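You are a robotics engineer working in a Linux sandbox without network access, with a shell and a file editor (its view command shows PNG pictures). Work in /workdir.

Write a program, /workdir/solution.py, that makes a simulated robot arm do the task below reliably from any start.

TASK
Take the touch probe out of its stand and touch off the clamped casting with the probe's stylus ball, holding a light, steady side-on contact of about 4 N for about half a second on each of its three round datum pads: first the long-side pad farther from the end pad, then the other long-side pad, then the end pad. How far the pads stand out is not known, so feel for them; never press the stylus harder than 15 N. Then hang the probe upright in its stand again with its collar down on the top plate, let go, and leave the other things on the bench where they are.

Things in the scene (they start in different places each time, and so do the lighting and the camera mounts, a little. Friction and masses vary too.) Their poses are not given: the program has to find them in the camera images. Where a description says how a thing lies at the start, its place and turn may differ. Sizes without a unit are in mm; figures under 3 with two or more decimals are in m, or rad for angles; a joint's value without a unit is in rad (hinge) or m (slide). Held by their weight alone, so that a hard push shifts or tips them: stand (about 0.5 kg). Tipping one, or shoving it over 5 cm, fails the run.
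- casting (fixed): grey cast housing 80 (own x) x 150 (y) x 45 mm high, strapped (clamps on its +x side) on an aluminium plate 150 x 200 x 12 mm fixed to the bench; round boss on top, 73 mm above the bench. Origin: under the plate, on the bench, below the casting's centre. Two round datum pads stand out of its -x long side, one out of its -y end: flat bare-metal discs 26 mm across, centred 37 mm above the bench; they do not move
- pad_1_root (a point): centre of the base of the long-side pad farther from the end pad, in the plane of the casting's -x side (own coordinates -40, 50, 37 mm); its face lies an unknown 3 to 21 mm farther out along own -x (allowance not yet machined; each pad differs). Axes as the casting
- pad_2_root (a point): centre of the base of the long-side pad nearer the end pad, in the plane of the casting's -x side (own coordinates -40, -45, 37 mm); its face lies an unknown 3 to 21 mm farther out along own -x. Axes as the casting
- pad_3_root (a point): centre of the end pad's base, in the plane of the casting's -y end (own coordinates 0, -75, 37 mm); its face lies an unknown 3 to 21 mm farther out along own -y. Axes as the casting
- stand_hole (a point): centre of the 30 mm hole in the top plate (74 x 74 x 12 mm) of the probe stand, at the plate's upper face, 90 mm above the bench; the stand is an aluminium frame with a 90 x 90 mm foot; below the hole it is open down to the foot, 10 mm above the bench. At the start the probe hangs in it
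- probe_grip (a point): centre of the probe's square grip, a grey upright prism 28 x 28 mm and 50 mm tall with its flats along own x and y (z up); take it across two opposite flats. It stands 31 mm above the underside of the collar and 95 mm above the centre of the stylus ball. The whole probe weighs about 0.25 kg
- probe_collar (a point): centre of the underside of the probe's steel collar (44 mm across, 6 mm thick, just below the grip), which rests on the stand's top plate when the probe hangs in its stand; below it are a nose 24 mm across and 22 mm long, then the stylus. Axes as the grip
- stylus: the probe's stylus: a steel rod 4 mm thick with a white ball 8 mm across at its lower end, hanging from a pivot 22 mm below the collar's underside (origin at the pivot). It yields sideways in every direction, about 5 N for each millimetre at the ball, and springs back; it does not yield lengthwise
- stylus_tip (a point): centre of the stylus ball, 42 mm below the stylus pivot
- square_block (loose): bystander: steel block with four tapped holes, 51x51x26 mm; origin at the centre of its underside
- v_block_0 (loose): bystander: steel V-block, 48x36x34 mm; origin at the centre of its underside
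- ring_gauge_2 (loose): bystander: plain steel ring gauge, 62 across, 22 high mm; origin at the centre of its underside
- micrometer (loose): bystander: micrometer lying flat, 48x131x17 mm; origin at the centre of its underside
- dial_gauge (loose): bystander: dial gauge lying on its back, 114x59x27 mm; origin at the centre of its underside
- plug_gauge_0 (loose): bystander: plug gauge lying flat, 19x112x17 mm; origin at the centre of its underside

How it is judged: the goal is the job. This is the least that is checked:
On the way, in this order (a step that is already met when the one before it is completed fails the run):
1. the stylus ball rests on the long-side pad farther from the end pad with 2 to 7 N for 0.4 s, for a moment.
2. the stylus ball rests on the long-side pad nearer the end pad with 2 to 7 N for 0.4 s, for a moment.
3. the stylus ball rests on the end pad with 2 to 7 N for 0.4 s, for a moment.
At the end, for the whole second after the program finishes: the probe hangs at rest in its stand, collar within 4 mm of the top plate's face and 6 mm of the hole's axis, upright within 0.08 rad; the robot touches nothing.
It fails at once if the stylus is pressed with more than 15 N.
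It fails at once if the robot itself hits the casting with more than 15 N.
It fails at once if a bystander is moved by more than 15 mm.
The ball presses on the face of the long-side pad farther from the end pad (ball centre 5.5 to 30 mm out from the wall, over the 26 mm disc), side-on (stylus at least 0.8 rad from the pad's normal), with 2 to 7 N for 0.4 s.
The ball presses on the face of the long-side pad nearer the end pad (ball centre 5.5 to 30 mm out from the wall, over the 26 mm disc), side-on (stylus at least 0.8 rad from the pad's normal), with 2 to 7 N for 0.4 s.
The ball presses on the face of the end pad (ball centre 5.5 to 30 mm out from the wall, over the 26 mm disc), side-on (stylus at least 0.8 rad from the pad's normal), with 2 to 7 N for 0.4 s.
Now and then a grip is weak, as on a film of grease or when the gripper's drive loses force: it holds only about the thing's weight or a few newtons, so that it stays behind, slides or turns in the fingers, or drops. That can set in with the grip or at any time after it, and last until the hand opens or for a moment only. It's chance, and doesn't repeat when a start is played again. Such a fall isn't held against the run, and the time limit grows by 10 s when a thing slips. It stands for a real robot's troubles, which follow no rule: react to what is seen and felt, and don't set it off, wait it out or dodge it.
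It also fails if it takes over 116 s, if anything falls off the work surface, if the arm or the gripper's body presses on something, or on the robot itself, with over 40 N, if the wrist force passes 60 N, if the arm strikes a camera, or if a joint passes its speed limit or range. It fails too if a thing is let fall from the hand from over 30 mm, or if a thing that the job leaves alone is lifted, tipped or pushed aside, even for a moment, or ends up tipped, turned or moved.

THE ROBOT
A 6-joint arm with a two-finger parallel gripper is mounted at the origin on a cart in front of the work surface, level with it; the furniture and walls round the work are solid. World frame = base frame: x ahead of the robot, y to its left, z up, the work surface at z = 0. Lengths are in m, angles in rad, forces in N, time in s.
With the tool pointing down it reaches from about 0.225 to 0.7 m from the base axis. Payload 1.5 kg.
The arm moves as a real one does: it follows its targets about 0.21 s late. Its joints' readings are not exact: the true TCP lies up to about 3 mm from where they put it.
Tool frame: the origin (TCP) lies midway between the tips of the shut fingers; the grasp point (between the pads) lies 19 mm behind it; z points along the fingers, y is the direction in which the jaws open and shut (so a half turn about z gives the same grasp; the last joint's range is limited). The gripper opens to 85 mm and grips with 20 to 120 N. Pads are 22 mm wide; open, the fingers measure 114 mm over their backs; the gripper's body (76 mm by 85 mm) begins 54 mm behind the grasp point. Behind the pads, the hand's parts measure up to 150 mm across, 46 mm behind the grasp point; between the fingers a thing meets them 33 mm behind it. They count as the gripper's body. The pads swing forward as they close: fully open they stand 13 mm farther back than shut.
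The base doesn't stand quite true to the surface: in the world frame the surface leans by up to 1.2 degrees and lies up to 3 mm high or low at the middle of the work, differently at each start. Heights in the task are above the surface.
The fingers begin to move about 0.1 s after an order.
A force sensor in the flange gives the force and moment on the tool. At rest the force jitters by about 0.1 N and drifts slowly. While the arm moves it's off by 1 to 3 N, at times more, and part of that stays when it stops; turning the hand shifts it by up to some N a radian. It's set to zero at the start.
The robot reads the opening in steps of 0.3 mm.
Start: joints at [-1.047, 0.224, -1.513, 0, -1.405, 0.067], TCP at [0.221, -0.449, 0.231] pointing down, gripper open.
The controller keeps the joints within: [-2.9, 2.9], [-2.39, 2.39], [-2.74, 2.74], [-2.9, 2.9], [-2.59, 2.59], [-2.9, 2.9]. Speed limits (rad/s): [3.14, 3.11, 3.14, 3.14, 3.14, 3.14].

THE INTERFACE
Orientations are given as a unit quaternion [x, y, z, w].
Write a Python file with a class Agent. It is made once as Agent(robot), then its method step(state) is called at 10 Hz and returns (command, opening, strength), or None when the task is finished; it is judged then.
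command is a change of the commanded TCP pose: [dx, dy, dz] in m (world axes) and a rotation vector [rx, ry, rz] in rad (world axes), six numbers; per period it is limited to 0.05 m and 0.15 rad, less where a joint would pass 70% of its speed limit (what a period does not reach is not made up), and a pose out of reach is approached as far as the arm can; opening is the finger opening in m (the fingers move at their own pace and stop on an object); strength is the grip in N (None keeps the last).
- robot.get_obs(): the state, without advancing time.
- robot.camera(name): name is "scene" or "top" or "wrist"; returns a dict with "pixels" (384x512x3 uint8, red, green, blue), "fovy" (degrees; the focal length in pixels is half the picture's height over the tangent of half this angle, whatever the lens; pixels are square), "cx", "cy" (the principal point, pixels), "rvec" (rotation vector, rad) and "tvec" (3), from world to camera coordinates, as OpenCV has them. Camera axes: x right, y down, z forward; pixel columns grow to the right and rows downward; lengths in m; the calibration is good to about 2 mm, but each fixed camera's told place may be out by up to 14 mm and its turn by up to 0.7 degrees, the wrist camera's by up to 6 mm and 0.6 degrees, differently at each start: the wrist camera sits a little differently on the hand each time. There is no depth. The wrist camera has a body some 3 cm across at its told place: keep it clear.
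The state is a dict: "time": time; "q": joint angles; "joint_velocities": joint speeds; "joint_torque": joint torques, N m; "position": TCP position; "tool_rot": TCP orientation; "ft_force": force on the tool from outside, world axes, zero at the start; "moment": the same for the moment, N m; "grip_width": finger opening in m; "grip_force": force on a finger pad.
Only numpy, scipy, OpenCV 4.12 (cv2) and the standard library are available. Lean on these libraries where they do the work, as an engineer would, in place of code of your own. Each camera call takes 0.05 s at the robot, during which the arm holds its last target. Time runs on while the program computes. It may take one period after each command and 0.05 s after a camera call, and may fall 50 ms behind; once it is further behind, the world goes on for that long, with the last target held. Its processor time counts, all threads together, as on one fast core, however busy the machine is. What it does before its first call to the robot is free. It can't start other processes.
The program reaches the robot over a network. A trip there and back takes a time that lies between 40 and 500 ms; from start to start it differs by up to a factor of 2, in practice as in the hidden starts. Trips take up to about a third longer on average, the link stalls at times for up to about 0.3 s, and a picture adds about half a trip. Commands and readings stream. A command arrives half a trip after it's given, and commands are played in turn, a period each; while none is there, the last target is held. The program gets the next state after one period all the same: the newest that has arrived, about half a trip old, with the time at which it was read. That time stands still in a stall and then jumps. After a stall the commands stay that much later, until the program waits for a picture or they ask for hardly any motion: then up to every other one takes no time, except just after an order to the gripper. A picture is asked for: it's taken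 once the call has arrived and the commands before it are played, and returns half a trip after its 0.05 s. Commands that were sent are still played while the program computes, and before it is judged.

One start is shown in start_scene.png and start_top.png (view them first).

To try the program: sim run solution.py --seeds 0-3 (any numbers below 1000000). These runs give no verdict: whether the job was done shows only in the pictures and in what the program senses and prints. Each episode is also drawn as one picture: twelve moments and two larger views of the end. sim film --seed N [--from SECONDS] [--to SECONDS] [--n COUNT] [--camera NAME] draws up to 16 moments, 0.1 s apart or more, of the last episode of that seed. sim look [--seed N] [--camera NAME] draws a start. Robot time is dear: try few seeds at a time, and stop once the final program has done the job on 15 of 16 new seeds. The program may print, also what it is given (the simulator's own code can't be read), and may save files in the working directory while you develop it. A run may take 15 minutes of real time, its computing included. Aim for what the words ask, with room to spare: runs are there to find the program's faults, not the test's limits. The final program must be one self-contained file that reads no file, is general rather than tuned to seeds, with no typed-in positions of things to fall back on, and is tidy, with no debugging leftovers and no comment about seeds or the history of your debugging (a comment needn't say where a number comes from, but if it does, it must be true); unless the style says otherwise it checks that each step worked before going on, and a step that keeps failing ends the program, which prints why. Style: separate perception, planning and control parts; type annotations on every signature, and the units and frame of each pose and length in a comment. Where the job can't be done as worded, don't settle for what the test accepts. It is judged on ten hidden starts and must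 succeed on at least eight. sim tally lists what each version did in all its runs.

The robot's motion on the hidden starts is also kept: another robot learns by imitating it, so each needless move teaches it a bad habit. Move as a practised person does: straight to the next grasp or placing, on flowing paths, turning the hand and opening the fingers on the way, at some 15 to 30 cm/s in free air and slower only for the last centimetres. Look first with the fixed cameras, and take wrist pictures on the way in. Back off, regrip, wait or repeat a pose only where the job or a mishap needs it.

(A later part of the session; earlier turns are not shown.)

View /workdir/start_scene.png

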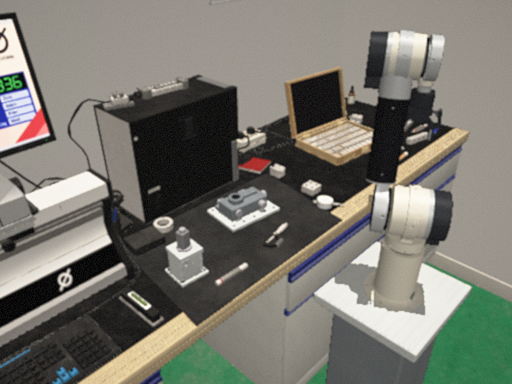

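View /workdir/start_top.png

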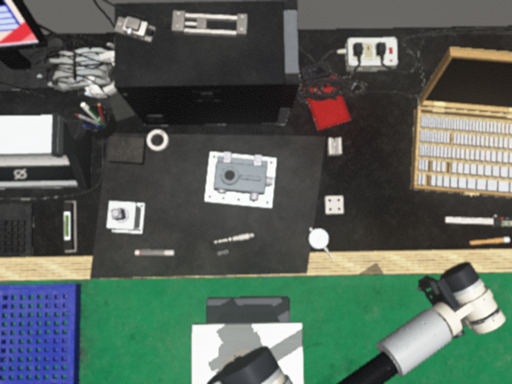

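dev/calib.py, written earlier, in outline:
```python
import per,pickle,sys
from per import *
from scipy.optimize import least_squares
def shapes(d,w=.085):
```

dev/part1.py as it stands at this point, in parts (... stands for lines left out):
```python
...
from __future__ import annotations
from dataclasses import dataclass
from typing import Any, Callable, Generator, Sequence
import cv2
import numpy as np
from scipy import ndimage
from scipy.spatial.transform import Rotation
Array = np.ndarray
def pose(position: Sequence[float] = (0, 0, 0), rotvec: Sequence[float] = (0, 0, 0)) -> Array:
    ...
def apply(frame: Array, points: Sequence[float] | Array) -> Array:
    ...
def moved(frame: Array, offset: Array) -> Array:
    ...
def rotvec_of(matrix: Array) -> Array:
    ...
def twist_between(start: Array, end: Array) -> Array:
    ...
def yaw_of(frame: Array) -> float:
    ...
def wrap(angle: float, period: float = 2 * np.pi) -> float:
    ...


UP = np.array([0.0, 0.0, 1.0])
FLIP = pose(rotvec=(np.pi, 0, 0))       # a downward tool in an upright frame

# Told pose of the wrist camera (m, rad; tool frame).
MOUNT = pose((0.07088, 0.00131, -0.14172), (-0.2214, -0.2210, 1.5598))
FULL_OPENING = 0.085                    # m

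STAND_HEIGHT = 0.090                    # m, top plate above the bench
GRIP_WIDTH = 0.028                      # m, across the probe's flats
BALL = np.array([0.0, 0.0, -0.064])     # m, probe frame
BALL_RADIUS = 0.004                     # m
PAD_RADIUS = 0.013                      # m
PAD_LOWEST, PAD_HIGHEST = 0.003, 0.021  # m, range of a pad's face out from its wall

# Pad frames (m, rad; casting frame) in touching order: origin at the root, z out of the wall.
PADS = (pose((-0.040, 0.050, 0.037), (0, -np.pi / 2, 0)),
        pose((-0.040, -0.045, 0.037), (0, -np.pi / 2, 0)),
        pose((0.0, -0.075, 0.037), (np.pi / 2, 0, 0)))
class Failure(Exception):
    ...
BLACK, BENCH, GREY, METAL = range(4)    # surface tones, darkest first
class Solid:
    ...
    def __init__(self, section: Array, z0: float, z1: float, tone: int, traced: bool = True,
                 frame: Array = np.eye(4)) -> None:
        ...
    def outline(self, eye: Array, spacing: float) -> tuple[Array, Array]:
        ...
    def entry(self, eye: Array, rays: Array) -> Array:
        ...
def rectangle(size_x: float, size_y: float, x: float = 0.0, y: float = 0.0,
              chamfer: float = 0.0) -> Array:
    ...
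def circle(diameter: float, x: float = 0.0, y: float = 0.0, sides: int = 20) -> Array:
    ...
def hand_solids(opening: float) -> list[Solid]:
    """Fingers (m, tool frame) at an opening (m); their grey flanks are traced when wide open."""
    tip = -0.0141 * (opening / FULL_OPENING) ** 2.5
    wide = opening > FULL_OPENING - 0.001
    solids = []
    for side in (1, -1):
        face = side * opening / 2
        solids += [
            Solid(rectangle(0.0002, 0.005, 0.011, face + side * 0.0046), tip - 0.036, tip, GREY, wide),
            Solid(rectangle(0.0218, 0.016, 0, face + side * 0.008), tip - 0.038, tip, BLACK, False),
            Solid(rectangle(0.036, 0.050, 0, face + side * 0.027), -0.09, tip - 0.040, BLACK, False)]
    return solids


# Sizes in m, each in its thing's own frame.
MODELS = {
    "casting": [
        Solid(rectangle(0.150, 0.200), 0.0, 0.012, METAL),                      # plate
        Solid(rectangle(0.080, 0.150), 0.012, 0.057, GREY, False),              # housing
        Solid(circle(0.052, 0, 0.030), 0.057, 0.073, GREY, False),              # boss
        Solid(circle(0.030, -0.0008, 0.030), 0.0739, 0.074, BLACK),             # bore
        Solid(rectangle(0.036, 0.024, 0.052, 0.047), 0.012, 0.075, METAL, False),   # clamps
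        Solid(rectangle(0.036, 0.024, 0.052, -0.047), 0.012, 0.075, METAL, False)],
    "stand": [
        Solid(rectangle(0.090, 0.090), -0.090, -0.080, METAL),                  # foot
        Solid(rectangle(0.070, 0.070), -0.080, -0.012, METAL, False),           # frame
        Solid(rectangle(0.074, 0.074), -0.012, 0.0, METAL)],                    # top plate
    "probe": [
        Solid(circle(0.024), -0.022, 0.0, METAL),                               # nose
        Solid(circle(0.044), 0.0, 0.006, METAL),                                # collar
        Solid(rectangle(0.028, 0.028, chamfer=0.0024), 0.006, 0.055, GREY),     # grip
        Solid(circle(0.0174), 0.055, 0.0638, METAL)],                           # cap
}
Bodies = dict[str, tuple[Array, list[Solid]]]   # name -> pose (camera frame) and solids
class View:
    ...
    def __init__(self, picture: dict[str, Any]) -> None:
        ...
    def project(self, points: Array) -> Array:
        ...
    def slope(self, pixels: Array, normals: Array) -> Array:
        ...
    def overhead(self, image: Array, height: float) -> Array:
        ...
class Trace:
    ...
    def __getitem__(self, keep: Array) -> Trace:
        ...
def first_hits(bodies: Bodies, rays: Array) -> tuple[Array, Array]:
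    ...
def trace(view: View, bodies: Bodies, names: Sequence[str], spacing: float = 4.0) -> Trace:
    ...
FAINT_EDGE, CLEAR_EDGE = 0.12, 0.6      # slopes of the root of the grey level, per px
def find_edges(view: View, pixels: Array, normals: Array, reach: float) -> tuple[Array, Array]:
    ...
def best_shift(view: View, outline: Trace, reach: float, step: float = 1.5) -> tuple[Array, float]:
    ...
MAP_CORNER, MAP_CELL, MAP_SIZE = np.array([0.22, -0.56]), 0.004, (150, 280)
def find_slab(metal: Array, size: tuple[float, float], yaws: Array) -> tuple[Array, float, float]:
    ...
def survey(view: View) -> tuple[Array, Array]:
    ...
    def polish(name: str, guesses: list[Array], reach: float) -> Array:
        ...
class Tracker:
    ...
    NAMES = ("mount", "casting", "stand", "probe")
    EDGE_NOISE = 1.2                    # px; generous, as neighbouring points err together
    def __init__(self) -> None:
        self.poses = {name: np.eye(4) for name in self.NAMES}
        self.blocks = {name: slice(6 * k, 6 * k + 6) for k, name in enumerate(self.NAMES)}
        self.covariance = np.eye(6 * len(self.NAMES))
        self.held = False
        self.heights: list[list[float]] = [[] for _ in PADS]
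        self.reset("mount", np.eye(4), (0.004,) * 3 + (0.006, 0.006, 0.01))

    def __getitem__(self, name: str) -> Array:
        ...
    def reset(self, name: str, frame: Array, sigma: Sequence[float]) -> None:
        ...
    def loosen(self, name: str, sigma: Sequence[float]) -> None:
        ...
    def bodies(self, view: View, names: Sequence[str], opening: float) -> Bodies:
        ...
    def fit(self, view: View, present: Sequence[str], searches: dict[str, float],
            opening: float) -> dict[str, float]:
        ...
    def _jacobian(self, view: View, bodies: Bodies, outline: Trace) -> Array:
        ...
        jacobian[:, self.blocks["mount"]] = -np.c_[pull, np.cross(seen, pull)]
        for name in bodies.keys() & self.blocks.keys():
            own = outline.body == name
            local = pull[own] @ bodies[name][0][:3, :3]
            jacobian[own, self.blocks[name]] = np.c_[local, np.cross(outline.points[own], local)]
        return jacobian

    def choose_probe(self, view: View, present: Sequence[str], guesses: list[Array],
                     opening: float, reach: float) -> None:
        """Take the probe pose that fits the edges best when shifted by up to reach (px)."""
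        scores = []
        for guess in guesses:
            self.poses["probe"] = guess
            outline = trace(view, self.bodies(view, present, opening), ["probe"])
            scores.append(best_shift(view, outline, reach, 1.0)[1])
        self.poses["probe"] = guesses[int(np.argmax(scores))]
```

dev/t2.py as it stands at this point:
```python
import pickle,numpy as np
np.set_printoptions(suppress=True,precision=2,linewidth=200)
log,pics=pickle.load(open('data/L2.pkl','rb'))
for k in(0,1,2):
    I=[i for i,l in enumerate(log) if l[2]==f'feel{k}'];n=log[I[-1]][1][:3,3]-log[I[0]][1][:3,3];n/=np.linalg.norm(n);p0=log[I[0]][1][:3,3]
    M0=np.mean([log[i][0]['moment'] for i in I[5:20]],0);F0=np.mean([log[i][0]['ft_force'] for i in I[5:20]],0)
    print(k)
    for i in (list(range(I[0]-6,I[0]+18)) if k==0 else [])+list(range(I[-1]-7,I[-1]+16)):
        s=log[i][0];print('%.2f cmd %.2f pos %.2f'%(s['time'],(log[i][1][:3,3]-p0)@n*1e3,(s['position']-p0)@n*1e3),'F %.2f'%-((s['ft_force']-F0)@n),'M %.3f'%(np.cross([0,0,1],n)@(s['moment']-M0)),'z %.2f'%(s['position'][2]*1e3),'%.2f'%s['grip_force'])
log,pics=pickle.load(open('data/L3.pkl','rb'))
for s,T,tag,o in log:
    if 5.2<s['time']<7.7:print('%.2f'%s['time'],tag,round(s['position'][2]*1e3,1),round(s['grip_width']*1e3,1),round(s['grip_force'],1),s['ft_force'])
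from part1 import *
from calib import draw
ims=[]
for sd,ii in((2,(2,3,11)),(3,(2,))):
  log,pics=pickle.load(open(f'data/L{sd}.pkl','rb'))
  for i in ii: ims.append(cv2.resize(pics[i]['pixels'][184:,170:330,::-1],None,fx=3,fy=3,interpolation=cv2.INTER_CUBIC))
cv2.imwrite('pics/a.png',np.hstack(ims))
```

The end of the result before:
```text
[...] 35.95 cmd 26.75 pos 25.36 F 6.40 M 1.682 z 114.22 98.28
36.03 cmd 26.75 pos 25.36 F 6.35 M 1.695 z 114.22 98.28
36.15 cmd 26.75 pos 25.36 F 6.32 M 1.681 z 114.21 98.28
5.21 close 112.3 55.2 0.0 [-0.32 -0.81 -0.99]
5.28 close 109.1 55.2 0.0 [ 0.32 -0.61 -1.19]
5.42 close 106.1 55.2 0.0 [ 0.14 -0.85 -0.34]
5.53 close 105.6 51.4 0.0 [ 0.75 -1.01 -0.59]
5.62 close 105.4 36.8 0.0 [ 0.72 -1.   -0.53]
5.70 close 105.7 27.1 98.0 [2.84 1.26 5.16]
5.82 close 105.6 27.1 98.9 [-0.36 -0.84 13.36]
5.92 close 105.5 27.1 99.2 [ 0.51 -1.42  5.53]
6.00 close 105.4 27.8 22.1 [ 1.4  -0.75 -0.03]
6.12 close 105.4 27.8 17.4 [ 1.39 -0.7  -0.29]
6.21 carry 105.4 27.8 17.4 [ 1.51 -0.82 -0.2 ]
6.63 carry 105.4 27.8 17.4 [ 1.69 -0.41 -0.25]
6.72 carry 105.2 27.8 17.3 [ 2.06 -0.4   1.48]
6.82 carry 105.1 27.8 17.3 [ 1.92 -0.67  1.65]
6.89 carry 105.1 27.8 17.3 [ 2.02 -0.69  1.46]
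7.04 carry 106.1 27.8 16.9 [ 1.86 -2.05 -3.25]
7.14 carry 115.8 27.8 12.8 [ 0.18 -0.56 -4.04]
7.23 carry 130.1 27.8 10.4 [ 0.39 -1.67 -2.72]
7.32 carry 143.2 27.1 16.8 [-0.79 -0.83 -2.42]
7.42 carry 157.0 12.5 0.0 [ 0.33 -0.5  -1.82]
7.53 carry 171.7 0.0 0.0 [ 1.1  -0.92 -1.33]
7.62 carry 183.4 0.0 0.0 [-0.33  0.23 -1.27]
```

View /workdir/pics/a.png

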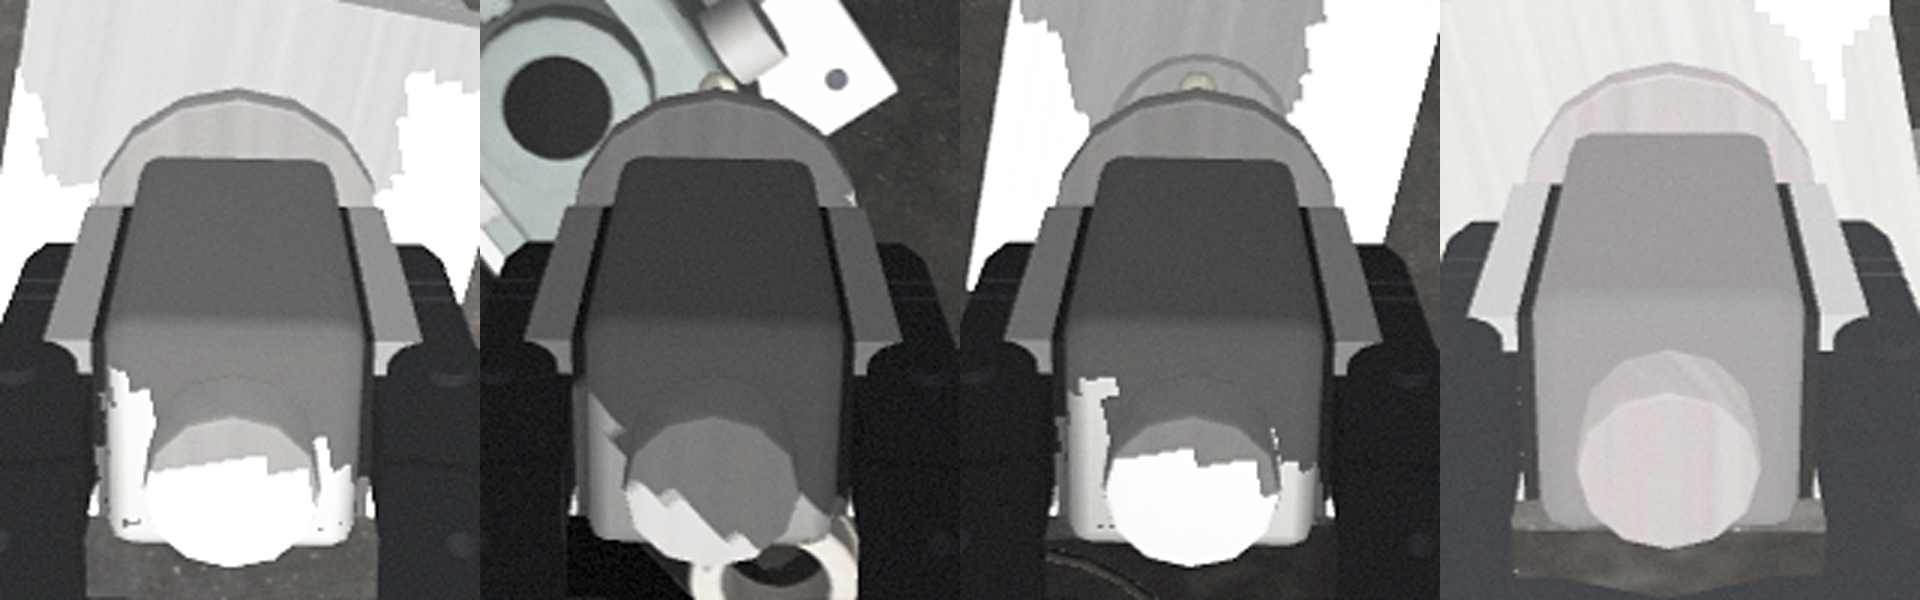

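```bash
cd /workdir; python3 - <<'E'
s=open('dev/part1.py').read()
s=s.replace('''        Solid(circle(0.024), -0.022, 0.0, METAL),                               # nose
''','''        Solid(circle(0.008, sides=8), -0.067, -0.061, METAL),                   # ball
        Solid(circle(0.004, sides=6), -0.061, -0.022, METAL),                   # stylus
        Solid(circle(0.024, sides=12), -0.022, 0.0, METAL),                     # nose
''').replace('''        Solid(circle(0.0174), 0.055, 0.0638, METAL)],                           # cap
''','''        Solid(circle(0.0174, sides=12), 0.055, 0.0636, GREY),                   # cap
        Solid(circle(0.0176, sides=12), 0.0636, 0.0638, METAL)],                # its face
''').replace("        self.heights: list[list[float]] = [[] for _ in PADS]\n","")
s=s[:s.index("    def choose_probe")]
s+='''    def choose_probe(self, view: View, present: Sequence[str], guesses: list[Array],
                     opening: float, reach: float) -> None:
        """Take the probe pose that fits the edges best when shifted by up to reach (px)."""
        scores = []
        for guess in guesses:
            self.poses["probe"] = guess
            outline = trace(view, self.bodies(view, present, opening), ["probe"], 6.0)
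            scores.append(best_shift(view, outline, reach)[1])
        self.poses["probe"] = guesses[int(np.argmax(scores))]


class Sight(Tracker):
    """What the job needs to know from each wrist picture."""

    SEEN = 0.6                          # least share of an outline that must lie on edges
    ROUGH = (0.02, 0.02, 0.005, 0.015, 0.015, 0.06)         # twist: a pose from the top camera
    WANDER = (0.001, 0.001, 0.0007, 0.002, 0.002, 0.004)    # twist: the arm's error between views

    def __init__(self, top: View) -> None:
        super().__init__()
        self.unplaced = {"casting", "stand"}
        for name, frame in zip(("casting", "stand"), survey(top)):
            self.reset(name, frame, self.ROUGH)

    def place(self, view: View, name: str, opening: float) -> None:
        """Refine the pose of the casting or the stand; opening (m) is the hand's."""
        present = [name, "probe"] if self.held else [name]
        hand = {"hand": 30.0} if opening > FULL_OPENING - 0.001 else {}
        poses, covariance = dict(self.poses), self.covariance.copy()
        if name not in self.unplaced:
            self.loosen(name, self.WANDER)
            if self.fit(view, present, {name: 6.0}, opening)[name] > self.SEEN:
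                return
            self.poses, self.covariance = poses, covariance
            self.reset(name, self[name], self.ROUGH)
        if min(self.fit(view, present, {name: 55.0} | hand, opening).values()) < self.SEEN:
            raise Failure(f"the wrist camera cannot make out the {name}")
        self.unplaced.discard(name)

    def probe_hangs(self, view: View, opening: float) -> bool:
        """Find the stand, and the probe in it; opening (m) is the hand's."""
        self.place(view, "stand", opening)
        stand, present = self["stand"], ["stand", "probe"]
        self.reset("probe", stand, (0.002, 0.002, 0.0005, 0.005, 0.005, 0.1))
        turns = [stand @ pose(rotvec=UP * turn) for turn in np.arange(0, np.pi / 2, 0.1)]
        self.choose_probe(view, present, turns, opening, 4.5)
        share = self.fit(view, present, {"probe": 4.5}, opening)["probe"]
        offset = apply(np.linalg.inv(self["stand"]), self["probe"][:3, 3])
        return share > self.SEEN and np.linalg.norm(offset) < 0.005

    def take_hold(self, tool: Array) -> None:
        """The jaws, at a pose (m, world frame), have shut on the probe and squared it up."""
        held = np.linalg.inv(tool) @ self["probe"]
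        axis = held[:3, 2] * [1, 0, 1] / np.hypot(held[0, 2], held[2, 2])
        held[:3, :3] = np.c_[np.cross([0, -1, 0], axis), [0, -1, 0], axis]
        held[1, 3] = 0
        self.held = True
        self.reset("probe", held, (0.001, 0.0003, 0.001, 0.004, 0.01, 0.004))

    def probe_shift(self, view: View, beside: str, opening: float) -> float:
        """Find the held probe, with a thing behind it; how far (m) its ball has moved in the hand.

        Infinite if the probe cannot be made out.
        """
        before, present = self["probe"], [beside, "probe"]
        poses, covariance = dict(self.poses), self.covariance.copy()
        self.loosen("probe", (0.0004, 0, 0.0004, 0.001, 0.005, 0))
        share = self.fit(view, present, {"probe": 0.0}, opening)["probe"]
        if share < 0.75:
            kept = self.poses, self.covariance
            self.poses, self.covariance = poses, covariance
            self.reset("probe", before, (0.004, 0.0003, 0.004, 0.004, 0.06, 0.004))
            swings = [pose((0, 0, slide - GRASP_DEPTH), (0, tilt, 0)) @ pose((0, 0, GRASP_DEPTH)) @ before
                      for slide in np.arange(-0.004, 0.034, 0.004) for tilt in np.arange(-0.4, 0.41, 0.1)]
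            self.choose_probe(view, present, swings, opening, 6.0)
            retry = self.fit(view, present, {"probe": 6.0}, opening)["probe"]
            if retry < share + 0.1:
                self.poses, self.covariance = kept
            share = max(share, retry)
        if share < 0.5:
            self.poses["probe"] = before
            return np.inf
        return float(np.linalg.norm(apply(self["probe"], BALL) - apply(before, BALL)))
'''
s=s.replace("FULL_OPENING = 0.085                    # m\n","""FULL_OPENING = 0.085                    # m
GRASP_DEPTH = 0.019                     # m, from the TCP back to the middle of the finger pads
FLANGE = np.array([0.0, 0.0, -0.175])   # m, tool frame: the point the moment is read about
""")
open('dev/part1.py','w').write(s)
E
cat > dev/part2.py <<'E'


# ======================================================================================
# Planning: tool poses (m, rad; world frame) and the paths between them
# ======================================================================================

PERIOD = 0.1                            # s
FAST, BRISK, CAREFUL = 0.27, 0.16, 0.06     # m/s
TURN_RATE = 1.1                         # rad/s

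# At this heading the wrist camera faces the pads from the robot's side, clear of the furniture.
TOUCH_YAW = -2.4                        # rad, world frame
WRIST_TURN = 2.7                        # rad, farthest the hand heads from the arm's bearing
GRASP_HEIGHT = 0.017                    # m, TCP above the collar's underside
HOVER = 0.100                           # m, above the grasp: for pictures, and the ball is clear
STAND_OFF = PAD_HIGHEST + 0.004         # m, from the wall to the ball when feeling begins

Leg = tuple[Array, float]               # tool pose to pass (m, world frame), speed to it (m/s)


def blend(start: Array, legs: Sequence[Leg], ease: int = 4) -> list[Array]:
    """One tool pose per period along the legs, with ends and corners eased over ease periods."""
    first = Rotation.from_matrix(start[:3, :3])
    knots, times = [np.r_[start[:3, 3], 0, 0, 0]], [0.0]
    for goal, speed in legs:
        knots.append(np.r_[goal[:3, 3], rotvec_of(goal[:3, :3] @ start[:3, :3].T)])
        travel, turn = np.linalg.norm((knots[-1] - knots[-2]).reshape(2, 3), axis=1)
        times.append(times[-1] + max(travel / speed, turn / TURN_RATE, 1e-3))
    ticks = np.linspace(0, times[-1], int(np.ceil(times[-1] / PERIOD)) + 1)
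    path = np.array([np.interp(ticks, times, column) for column in np.transpose(knots)])
    path = np.pad(path, ((0, 0), (ease - 2, ease - 1)), mode="edge")
    path = np.lib.stride_tricks.sliding_window_view(path, ease, axis=1).mean(2).T
    return [pose(p[:3], (Rotation.from_rotvec(p[3:]) * first).as_rotvec()) for p in path]


def upright(position: Array, yaw: float, base: Array) -> Array:
    """Pose at a position (m, world frame), heading yaw (rad), standing square on the pose base."""
    frame = base @ pose(rotvec=UP * (yaw - yaw_of(base)))
    frame[:3, 3] = position
    return frame


def bearing(frame: Array) -> float:
    """Direction (rad) in which a pose in the world frame lies from the robot's base."""
    return float(np.arctan2(frame[1, 3], frame[0, 3]))


def grasp_yaw(stand: Array) -> float:
    """Middle (rad, world frame) of the quarter turn of headings used to take the probe."""
    return max(TOUCH_YAW + 0.5, bearing(stand) - WRIST_TURN + np.pi / 4)


def grasp_pose(probe: Array) -> Array:
    """Tool pose across two flats of the probe, which hangs at a pose (m, world frame)."""
    yaw = grasp_yaw(probe) + wrap(yaw_of(probe) - grasp_yaw(probe), np.pi / 2)
    return upright(apply(probe, UP * GRASP_HEIGHT), yaw, probe) @ FLIP


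def touch_pose(casting: Array, held: Array, ball: Array) -> Array:
    """Tool pose that holds the probe (held: tool frame) upright, its ball at a casting point (m)."""
    return upright(apply(casting, ball - BALL), TOUCH_YAW, casting) @ np.linalg.inv(held)


def before_pad(pad: int, gap: float) -> Array:
    """Centre (m, casting frame) of the ball on a pad's axis, a gap (m) from the wall."""
    return apply(PADS[pad], UP * (gap + BALL_RADIUS))


def way_to_pad(pad: int, from_above: bool) -> list[tuple[Array, float]]:
    """Ball positions (m, casting frame) and speeds (m/s) that lead to where a pad is felt from."""
    start = before_pad(pad, STAND_OFF)
    if from_above:
        return [(before_pad(pad, STAND_OFF + 0.002) + UP * 0.035, BRISK), (start, 0.1)]
    clear, wide = before_pad(pad - 1, STAND_OFF + 0.004), before_pad(pad, STAND_OFF + 0.003)
    if np.allclose(PADS[pad][:3, 2], PADS[pad - 1][:3, 2]):
        return [(clear, CAREFUL), (start, BRISK)]
    corner = np.array([clear[0] + 0.008, wide[1], start[2]])
    return [(clear, CAREFUL), (corner, BRISK), (start, BRISK)]


def hang_pose(stand: Array, held: Array) -> Array:
    """Tool pose that seats the probe (held: tool frame) in the stand (m, world frame)."""
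    yaw = max(TOUCH_YAW, bearing(stand) - WRIST_TURN + 0.1)
    return upright(stand[:3, 3], yaw, stand) @ np.linalg.inv(held)


def over(tool: Array, goal: Array) -> list[Leg]:
    """Legs to a high goal, first straight up if the tool is low and not below it already."""
    climb = goal[2, 3] - tool[2, 3]
    if climb < 0.02 or np.linalg.norm(goal[:2, 3] - tool[:2, 3]) < 0.01:
        return [(goal, FAST if climb < 0.02 else BRISK)]
    return [(moved(tool, UP * climb), BRISK), (goal, FAST)]


def firmly_seated(held: Array) -> bool:
    """Whether the probe (m, tool frame) sits deep and straight enough in the jaws to work with."""
    grip = apply(held, UP * (GRASP_HEIGHT + GRASP_DEPTH))
    return bool(np.linalg.norm(grip + UP * GRASP_DEPTH) < 0.010 and -held[2, 2] > np.cos(0.15))


# ======================================================================================
# Control: streaming paths and feeling for contact over a link with delay
# ======================================================================================

Steps = Generator[Array, None, Any]     # one change of the commanded pose (world axes) per period

FIRM_GRIP, LIGHT_GRIP = 100.0, 30.0     # N
START_SAG = np.array([-0.00015, 0.00025, -0.00055])   # m, world frame: first reading less target

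TOUCH_FORCE, TOUCH_BAND = 4.0, 0.8      # N
TOUCH_TIME = 0.4                        # s of readings; the link's delay adds to the dwell
CONTACT_FORCE = 0.4                     # N
STYLUS_RATE = 2600.0                    # N/m, stylus and grip together
BASE_RATE = 2200.0                      # N m/rad, the arm's first joint
FEEL_SPEED = 0.0045                     # m/s
# The target never leads the last reading by more than this, which bounds the force of a
# contact however late the news of it comes.
FEEL_LEAD, SEAT_LEAD = 0.0021, 0.0013   # m


class Mishap(Exception):
    """Something went wrong that another try can put right; the message says what."""


class Arm:
    """The commanded pose and the hand; every motion is a generator of commands."""

    def __init__(self, state: dict[str, Any]) -> None:
        self.state = state
        self.target = moved(self.tool, -START_SAG)      # m, world frame
        self.opening, self.strength = FULL_OPENING, FIRM_GRIP   # m, N

    @property
    def tool(self) -> Array:
        """Latest reading of the tool pose (m, world frame)."""
        return pose(self.state["position"], Rotation.from_quat(self.state["tool_rot"]).as_rotvec())

    @property
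    def width(self) -> float:
        """Latest reading of the opening (m)."""
        return self.state["grip_width"]

    def holds(self) -> bool:
        """Whether the jaws are stopped by something as wide as the probe's grip."""
        return self.opening == 0 and GRIP_WIDTH - 0.004 < self.width < GRIP_WIDTH + 0.005

    def holds_firmly(self) -> bool:
        return self.holds() and self.state["grip_force"] > 0.6 * self.strength

    def check_hold(self) -> None:
        if not self.holds():
            raise Mishap("the probe has left the fingers")

    def check_firm_hold(self) -> None:
        self.check_hold()
        if not self.holds_firmly():
            raise Mishap("the grip has gone weak")

    def command(self, target: Array) -> Array:
        """The command that changes the target to a new pose (m, world frame)."""
        change = np.r_[target[:3, 3] - self.target[:3, 3],
                       rotvec_of(target[:3, :3] @ self.target[:3, :3].T)]
        self.target = target
        return change

    def move(self, legs: Sequence[Leg], check: Callable[[], None] | None = None) -> Steps:
        """Follow the legs; check is called every period and may break the move off."""
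        for target in blend(self.target, legs):
            if check:
                check()
            yield self.command(target)

    def wait(self, done: Callable[[], bool], limit: float) -> Steps:
        """Hold still until done, or for limit (s); returns whether it is done."""
        for _ in range(round(limit / PERIOD)):
            if done():
                return True
            yield np.zeros(6)
        return done()

    def arrived(self, within: float = 0.001) -> bool:
        """Whether the TCP is read to be within a distance (m) of its target."""
        return bool(np.linalg.norm(self.state["position"] - self.target[:3, 3]) < within)

    def grip(self) -> Steps:
        """Shut the jaws on the probe's grip, and shut them afresh if they bite weakly."""
        for _ in range(3):
            self.opening, self.strength = 0.0, FIRM_GRIP
            yield from self.wait(lambda: self.state["grip_force"] > 5 or self.width < 0.02, 2.5)
            if (yield from self.wait(self.holds_firmly, 0.3)):
                return
            if not self.holds():
                break
            yield from self.release(GRIP_WIDTH + 0.02)
        raise Mishap("the jaws got no firm hold of the probe")

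    def release(self, opening: float = FULL_OPENING) -> Steps:
        """Open the jaws to an opening (m), waiting until they are clear of the grip."""
        self.opening = opening
        if not (yield from self.wait(lambda: self.width > GRIP_WIDTH + 0.008, 2.5)):
            raise Failure("the gripper does not open")

    def press(self, direction: Array, reach: float, ball: Array) -> Steps:
        """Feel along a direction (world axes) for up to reach (m), and hold the touch force.

        The force is taken from the moment, which the ball's (m, tool frame) long lever makes far
        steadier than the force reading.  Returns the travel (m) at which the ball made contact.
        """
        start = self.target
        lever = np.cross(direction, start[:3, :3] @ (ball - FLANGE))            # m, world axes
        allowance = TOUCH_FORCE * np.cross(start[:3, 3], direction)[2] ** 2 / BASE_RATE     # m
        unloaded: list[float] = []
        advance, last_travel, last_time, met, steady_since = 0.0, 0.0, -1.0, None, None
        for _ in range(round(20.0 / PERIOD)):
            self.check_firm_hold()
            time, travel = self.state["time"], (self.state["position"] - start[:3, 3]) @ direction
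            reading = self.state["moment"] @ lever / (lever @ lever)
            force = reading - np.median(unloaded) if len(unloaded) > 2 else 0.0
            if force < CONTACT_FORCE:
                unloaded.append(reading)
                met = steady_since = None
                advance = max(advance, min(advance + FEEL_SPEED * PERIOD, travel + FEEL_LEAD))
                if travel > reach:
                    raise Mishap("the ball met nothing")
            elif time > last_time:
                met = travel - force / STYLUS_RATE if met is None else met
                if travel - met > 3 * TOUCH_FORCE / STYLUS_RATE:
                    raise Mishap("the probe gives way in the fingers")
                short = (TOUCH_FORCE - force) / STYLUS_RATE
                if abs(travel - last_travel) < 0.0005 * (time - last_time):
                    allowance = np.clip(allowance + 0.2 * short, -0.001, 0.002)
                advance = travel + short + allowance
                if abs(force - TOUCH_FORCE) > TOUCH_BAND:
                    steady_since = None
                elif steady_since is None:
                    steady_since = time
                elif time - steady_since >= TOUCH_TIME:
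                    return met
            last_travel, last_time = travel, time
            yield self.command(moved(start, direction * advance))
        raise Mishap("the touch force would not settle")

    def seat(self, seated: Array) -> Steps:
        """Lower the probe down the hole to about a tool pose (m, world frame) until it rests."""
        free: list[float] = []

        def lift() -> float:
            """Upward force (N) on the tool beyond that read while the probe hung free."""
            free.append(self.state["ft_force"][2])
            return free[-1] - float(np.median(free))

        def check() -> None:
            self.check_hold()
            if self.target[2, 3] < seated[2, 3] + 0.045:
                self.strength = LIGHT_GRIP      # a jam then slides the probe in the jaws
            if lift() > 6.0:
                raise Mishap("the probe caught on the stand")

        yield from self.move([(moved(seated, UP * 0.070), 0.1), (moved(seated, UP * 0.030), 0.12),
                              (moved(seated, UP * 0.0012), CAREFUL)], check)
        for _ in range(round(6.0 / PERIOD)):
            height = self.state["position"][2]
            if lift() > 2.2 and height < seated[2, 3] + 0.004:
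                return
            if height < seated[2, 3] - 0.005:
                break
            check()
            yield self.command(moved(self.target, UP * np.clip(
                height - SEAT_LEAD - self.target[2, 3], -FEEL_SPEED * PERIOD, 0)))
        raise Mishap("the collar did not come to rest on the stand")


# ======================================================================================
# The job
# ======================================================================================

class Agent:
    """Takes the probe, touches the pads in turn and hangs it up, mending mishaps on the way."""

    MISHAPS = 5                         # allowed before giving up
    BALL_SHIFT = 0.004                  # m, in the hand: more casts doubt on the last touch

    def __init__(self, robot: Any) -> None:
        self.robot = robot
        self.arm: Arm | None = None
        self.sight: Sight | None = None
        self.touched = 0                # pads touched off
        self.confirmed = 0              # of those, how many a later picture has borne out
        self.script = self.job()

    def step(self, state: dict[str, Any]) -> tuple[Array, float, float] | None:
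        self.arm = self.arm or Arm(state)
        self.arm.state = state
        try:
            command = next(self.script, None)
        except Failure as failure:
            print(f"Giving up: {failure}.")
            return None
        return None if command is None else (command, self.arm.opening, self.arm.strength)

    def look(self, camera: str = "wrist") -> View:
        view = View(self.robot.camera(camera))
        self.arm.state = self.robot.get_obs()
        return view

    def job(self) -> Steps:
        arm = self.arm
        sight = self.sight = Sight(self.look("top"))
        for _ in range(self.MISHAPS + 1):
            try:
                while True:
                    if not sight.held:
                        if not (yield from self.inspect_stand()):
                            yield from self.take_from_bench()
                        elif self.touched < len(PADS):
                            yield from self.take_from_stand()
                        else:
                            print("Done: three pads touched off, and the probe hangs in its stand.")
                            return
                    if self.touched < len(PADS) and arm.holds_firmly() and firmly_seated(sight["probe"]):
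                        yield from self.touch_pads()
                    yield from self.hang()
            except Mishap as mishap:
                print(f"{arm.state['time']:.1f} s: {mishap}.")
                last = mishap
                sight.held = sight.held and arm.holds()
        raise Failure(f"too many mishaps, the last being that {last}")

    def inspect_stand(self) -> Steps:
        """Go above the stand with the hand open; returns whether the probe hangs in it."""
        arm, stand = self.arm, self.sight["stand"]
        arm.opening = FULL_OPENING
        near = np.linalg.norm(arm.target[:2, 3] - stand[:2, 3]) < 0.02
        above = apply(stand, UP * (GRASP_HEIGHT + HOVER))
        if near and arm.target[2, 2] < -0.9:
            goal = moved(arm.target, UP * (above[2] - arm.target[2, 3]))
        else:
            goal = pose(above, UP * grasp_yaw(stand)) @ FLIP
        yield from arm.move(over(arm.target, goal))
        view = self.look()
        return self.sight.probe_hangs(view, arm.width)

    def take_from_stand(self) -> Steps:
        arm, grasp = self.arm, grasp_pose(self.sight["probe"])
        arm.opening = GRIP_WIDTH + 0.030
        yield from arm.move([(moved(grasp, UP * 0.045), BRISK), (grasp, 0.1)])
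        yield from arm.wait(lambda: arm.arrived(0.008), 1.0)
        yield from arm.grip()
        self.sight.take_hold(arm.tool)

    def take_from_bench(self) -> Steps:
        raise Failure("the probe is not in its stand")
        yield

    def check_probe(self, beside: str) -> None:
        """Take a wrist picture: where the probe sits in the hand, and the thing beside it."""
        view = self.look()
        self.arm.check_hold()
        shift = self.sight.probe_shift(view, beside, self.arm.width)
        self.sight.place(view, beside, self.arm.width)
        print('look',beside,round(shift*1e3,1),(twist_between(FLIP,self.sight['probe'])*1e3).round(1),(self.sight[beside][:3,3]*1e3).round(1))  #DBG
        if shift > self.BALL_SHIFT and self.confirmed < self.touched:
            self.touched = self.confirmed
            raise Mishap("the probe has moved in the fingers, so the last touch is in doubt")
        self.confirmed = self.touched
        if shift == np.inf:
            raise Mishap("the probe cannot be made out in the hand")

    def touch_pads(self) -> Steps:
        """Carry the probe to the casting and touch off the pads that remain."""
        arm, sight = self.arm, self.sight

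        def holding_ball_at(ball: Array) -> Array:
            """Tool pose (m, world frame) for a ball position (m, casting frame)."""
            return touch_pose(sight["casting"], sight["probe"], ball)

        def check_seat() -> None:
            self.check_probe("casting")
            if not firmly_seated(sight["probe"]):
                raise Mishap("the probe sits askew in the fingers")

        first = self.touched
        overview = holding_ball_at(before_pad(first, STAND_OFF) + UP * HOVER)
        back = (arm.target[:3, 3] - overview[:3, 3]) * [1, 1, 0]
        overview = moved(overview, back * 0.03 / max(np.linalg.norm(back), 0.03))
        yield from arm.move(over(arm.target, overview), arm.check_firm_hold)
        check_seat()
        for pad in range(first, len(PADS)):
            way = way_to_pad(pad, pad == first)
            yield from arm.move([(holding_ball_at(ball), speed) for ball, speed in way],
                                arm.check_firm_hold)
            check_seat()
            start = holding_ball_at(way[-1][0])
            if np.linalg.norm(start[:3, 3] - arm.target[:3, 3]) > 0.0025:
                yield from arm.move([(start, CAREFUL)], arm.check_firm_hold)
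            outward = (sight["casting"] @ PADS[pad])[:3, 2]
            gap = STAND_OFF + (arm.target[:3, 3] - start[:3, 3]) @ outward
            ball = apply(sight["probe"], BALL)
            try:
                height = gap - (yield from arm.press(-outward, gap + 0.002, ball))
                if not 0 < height < STAND_OFF:
                    raise Mishap(f"the ball met something other than pad {pad + 1}")
            except Mishap:
                yield from arm.move([(start, CAREFUL)])
                raise
            print(f"Pad {pad + 1} touched off, about {height * 1000:.0f} mm out from its wall.")
            self.touched = pad + 1

    def hang(self) -> Steps:
        """Carry the probe to the stand, seat it and let go."""
        arm, sight = self.arm, self.sight
        hover = moved(hang_pose(sight["stand"], sight["probe"]), UP * HOVER)
        legs = over(arm.target, hover)
        if self.confirmed < self.touched:
            away = (sight["casting"] @ PADS[self.touched - 1])[:3, 2] * 0.010
            legs = [(moved(arm.target, away), CAREFUL)] + over(moved(arm.target, away), hover)
        yield from arm.move(legs, arm.check_hold)
        self.check_probe("stand")
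        yield from arm.seat(hang_pose(sight["stand"], sight["probe"]))
        yield from arm.release()
        sight.held = False
E
cat > dev/t3.py <<'E'
from part1 import *
import pickle,time
from calib import draw
np.set_printoptions(suppress=True,precision=1,linewidth=200)
log,P=pickle.load(open('data/L2.pkl','rb'))
S=Sight(View(P[0]));f=S.fit
def fit(*a):
    r=f(*a);print('     ',r);return r
S.fit=fit
print(S.probe_hangs(View(P[1]),.085));S.take_hold(View(P[2]).tool);print(twist_between(FLIP,S['probe'])*1e3)
ims=[]
for i in range(3,12):
    v=View(P[i]);n='casting' if i<10 else 'stand';t=time.process_time();sh=S.probe_shift(v,n,.027);S.place(v,n,.027)
    print(i,round(sh*1e3,1),twist_between(FLIP,S['probe'])*1e3,apply(S['probe'],BALL)*1e3,S[n][:3,3]*1e3,time.process_time()-t)
    if i in(3,8,10,6):ims.append(draw(v,trace(v,S.bodies(v,[n,'probe'],.027),[n,'probe']),2))
S.held=False;print(S.probe_hangs(View(P[12]),.06))
cv2.imwrite('pics/a.png',np.vstack([np.hstack(ims[:2]),np.hstack(ims[2:])]))
E
python3 dev/t3.py
```

View /workdir/pics/a.png

```text
      {'stand': 0.9396551724137931, 'hand': 0.9384615384615385}
      {'probe': 0.9625}
True
[  0.5   0.  -17.7   0.    6.7   0. ]
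      {'probe': 0.7686567164179104}
      {'casting': 1.0}
3 2.0 [ -1.   -0.1 -18.1   0.2  14.   -0.3] [-1.9  0.  82.1] [618.4  -5.4  -4.1] 0.03905001499999994
      {'probe': 0.824}
      {'casting': 0.993006993006993}
4 0.4 [ -1.3  -0.1 -18.1  -0.3  18.8  -0.5] [-2.5  0.1 82.1] [619.3  -3.5  -3.6] 0.027593372999999977
      {'probe': 0.7886178861788617}
      {'casting': 1.0}
5 0.1 [ -1.4  -0.1 -18.1  -0.7  19.4  -0.8] [-2.6  0.1 82.1] [619.3  -3.5  -3.5] 0.02706969300000006
      {'probe': 0.8440366972477065}
      {'casting': 0.9896907216494846}
6 0.1 [ -1.4  -0.1 -18.   -1.   21.5  -1.1] [-2.8  0.2 82. ] [618.6  -3.   -3.9] 0.02553054900000018
      {'probe': 0.8660714285714286}
      {'casting': 1.0}
7 0.1 [ -1.5  -0.1 -18.1  -1.2  22.   -1.2] [-2.9  0.2 82. ] [618.6  -3.   -4.4] 0.028085264
      {'probe': 0.7619047619047619}
      {'casting': 1.0}
8 0.1 [ -1.4  -0.1 -17.9  -0.8  22.1  -1.7] [-2.8  0.2 81.9] [617.4  -2.7  -4.2] 0.02489673800000003
      {'probe': 0.7952755905511811}
      {'casting': 0.9537037037037037}
9 0.2 [ -1.3  -0.1 -18.   -0.6  19.9  -1.9] [-2.6  0.1 82. ] [617.5  -1.3  -4. ] 0.025749360000000054
      {'probe': 0.905982905982906}
      {'stand': 1.0}
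10 0.2 [ -1.4  -0.1 -18.2  -0.7  21.2  -2. ] [-2.8  0.2 82.1] [505.3 270.9  91.4] 0.02422097599999984
      {'probe': 0.9009009009009009}
      {'stand': 1.0}
11 0.0 [ -1.5  -0.1 -18.2  -0.4  20.8  -2.2] [-2.8  0.1 82.2] [505.8 269.9  92.4] 0.025225528999999858
      {'stand': 0.9256756756756757}
      {'probe': 0.85}
True
```

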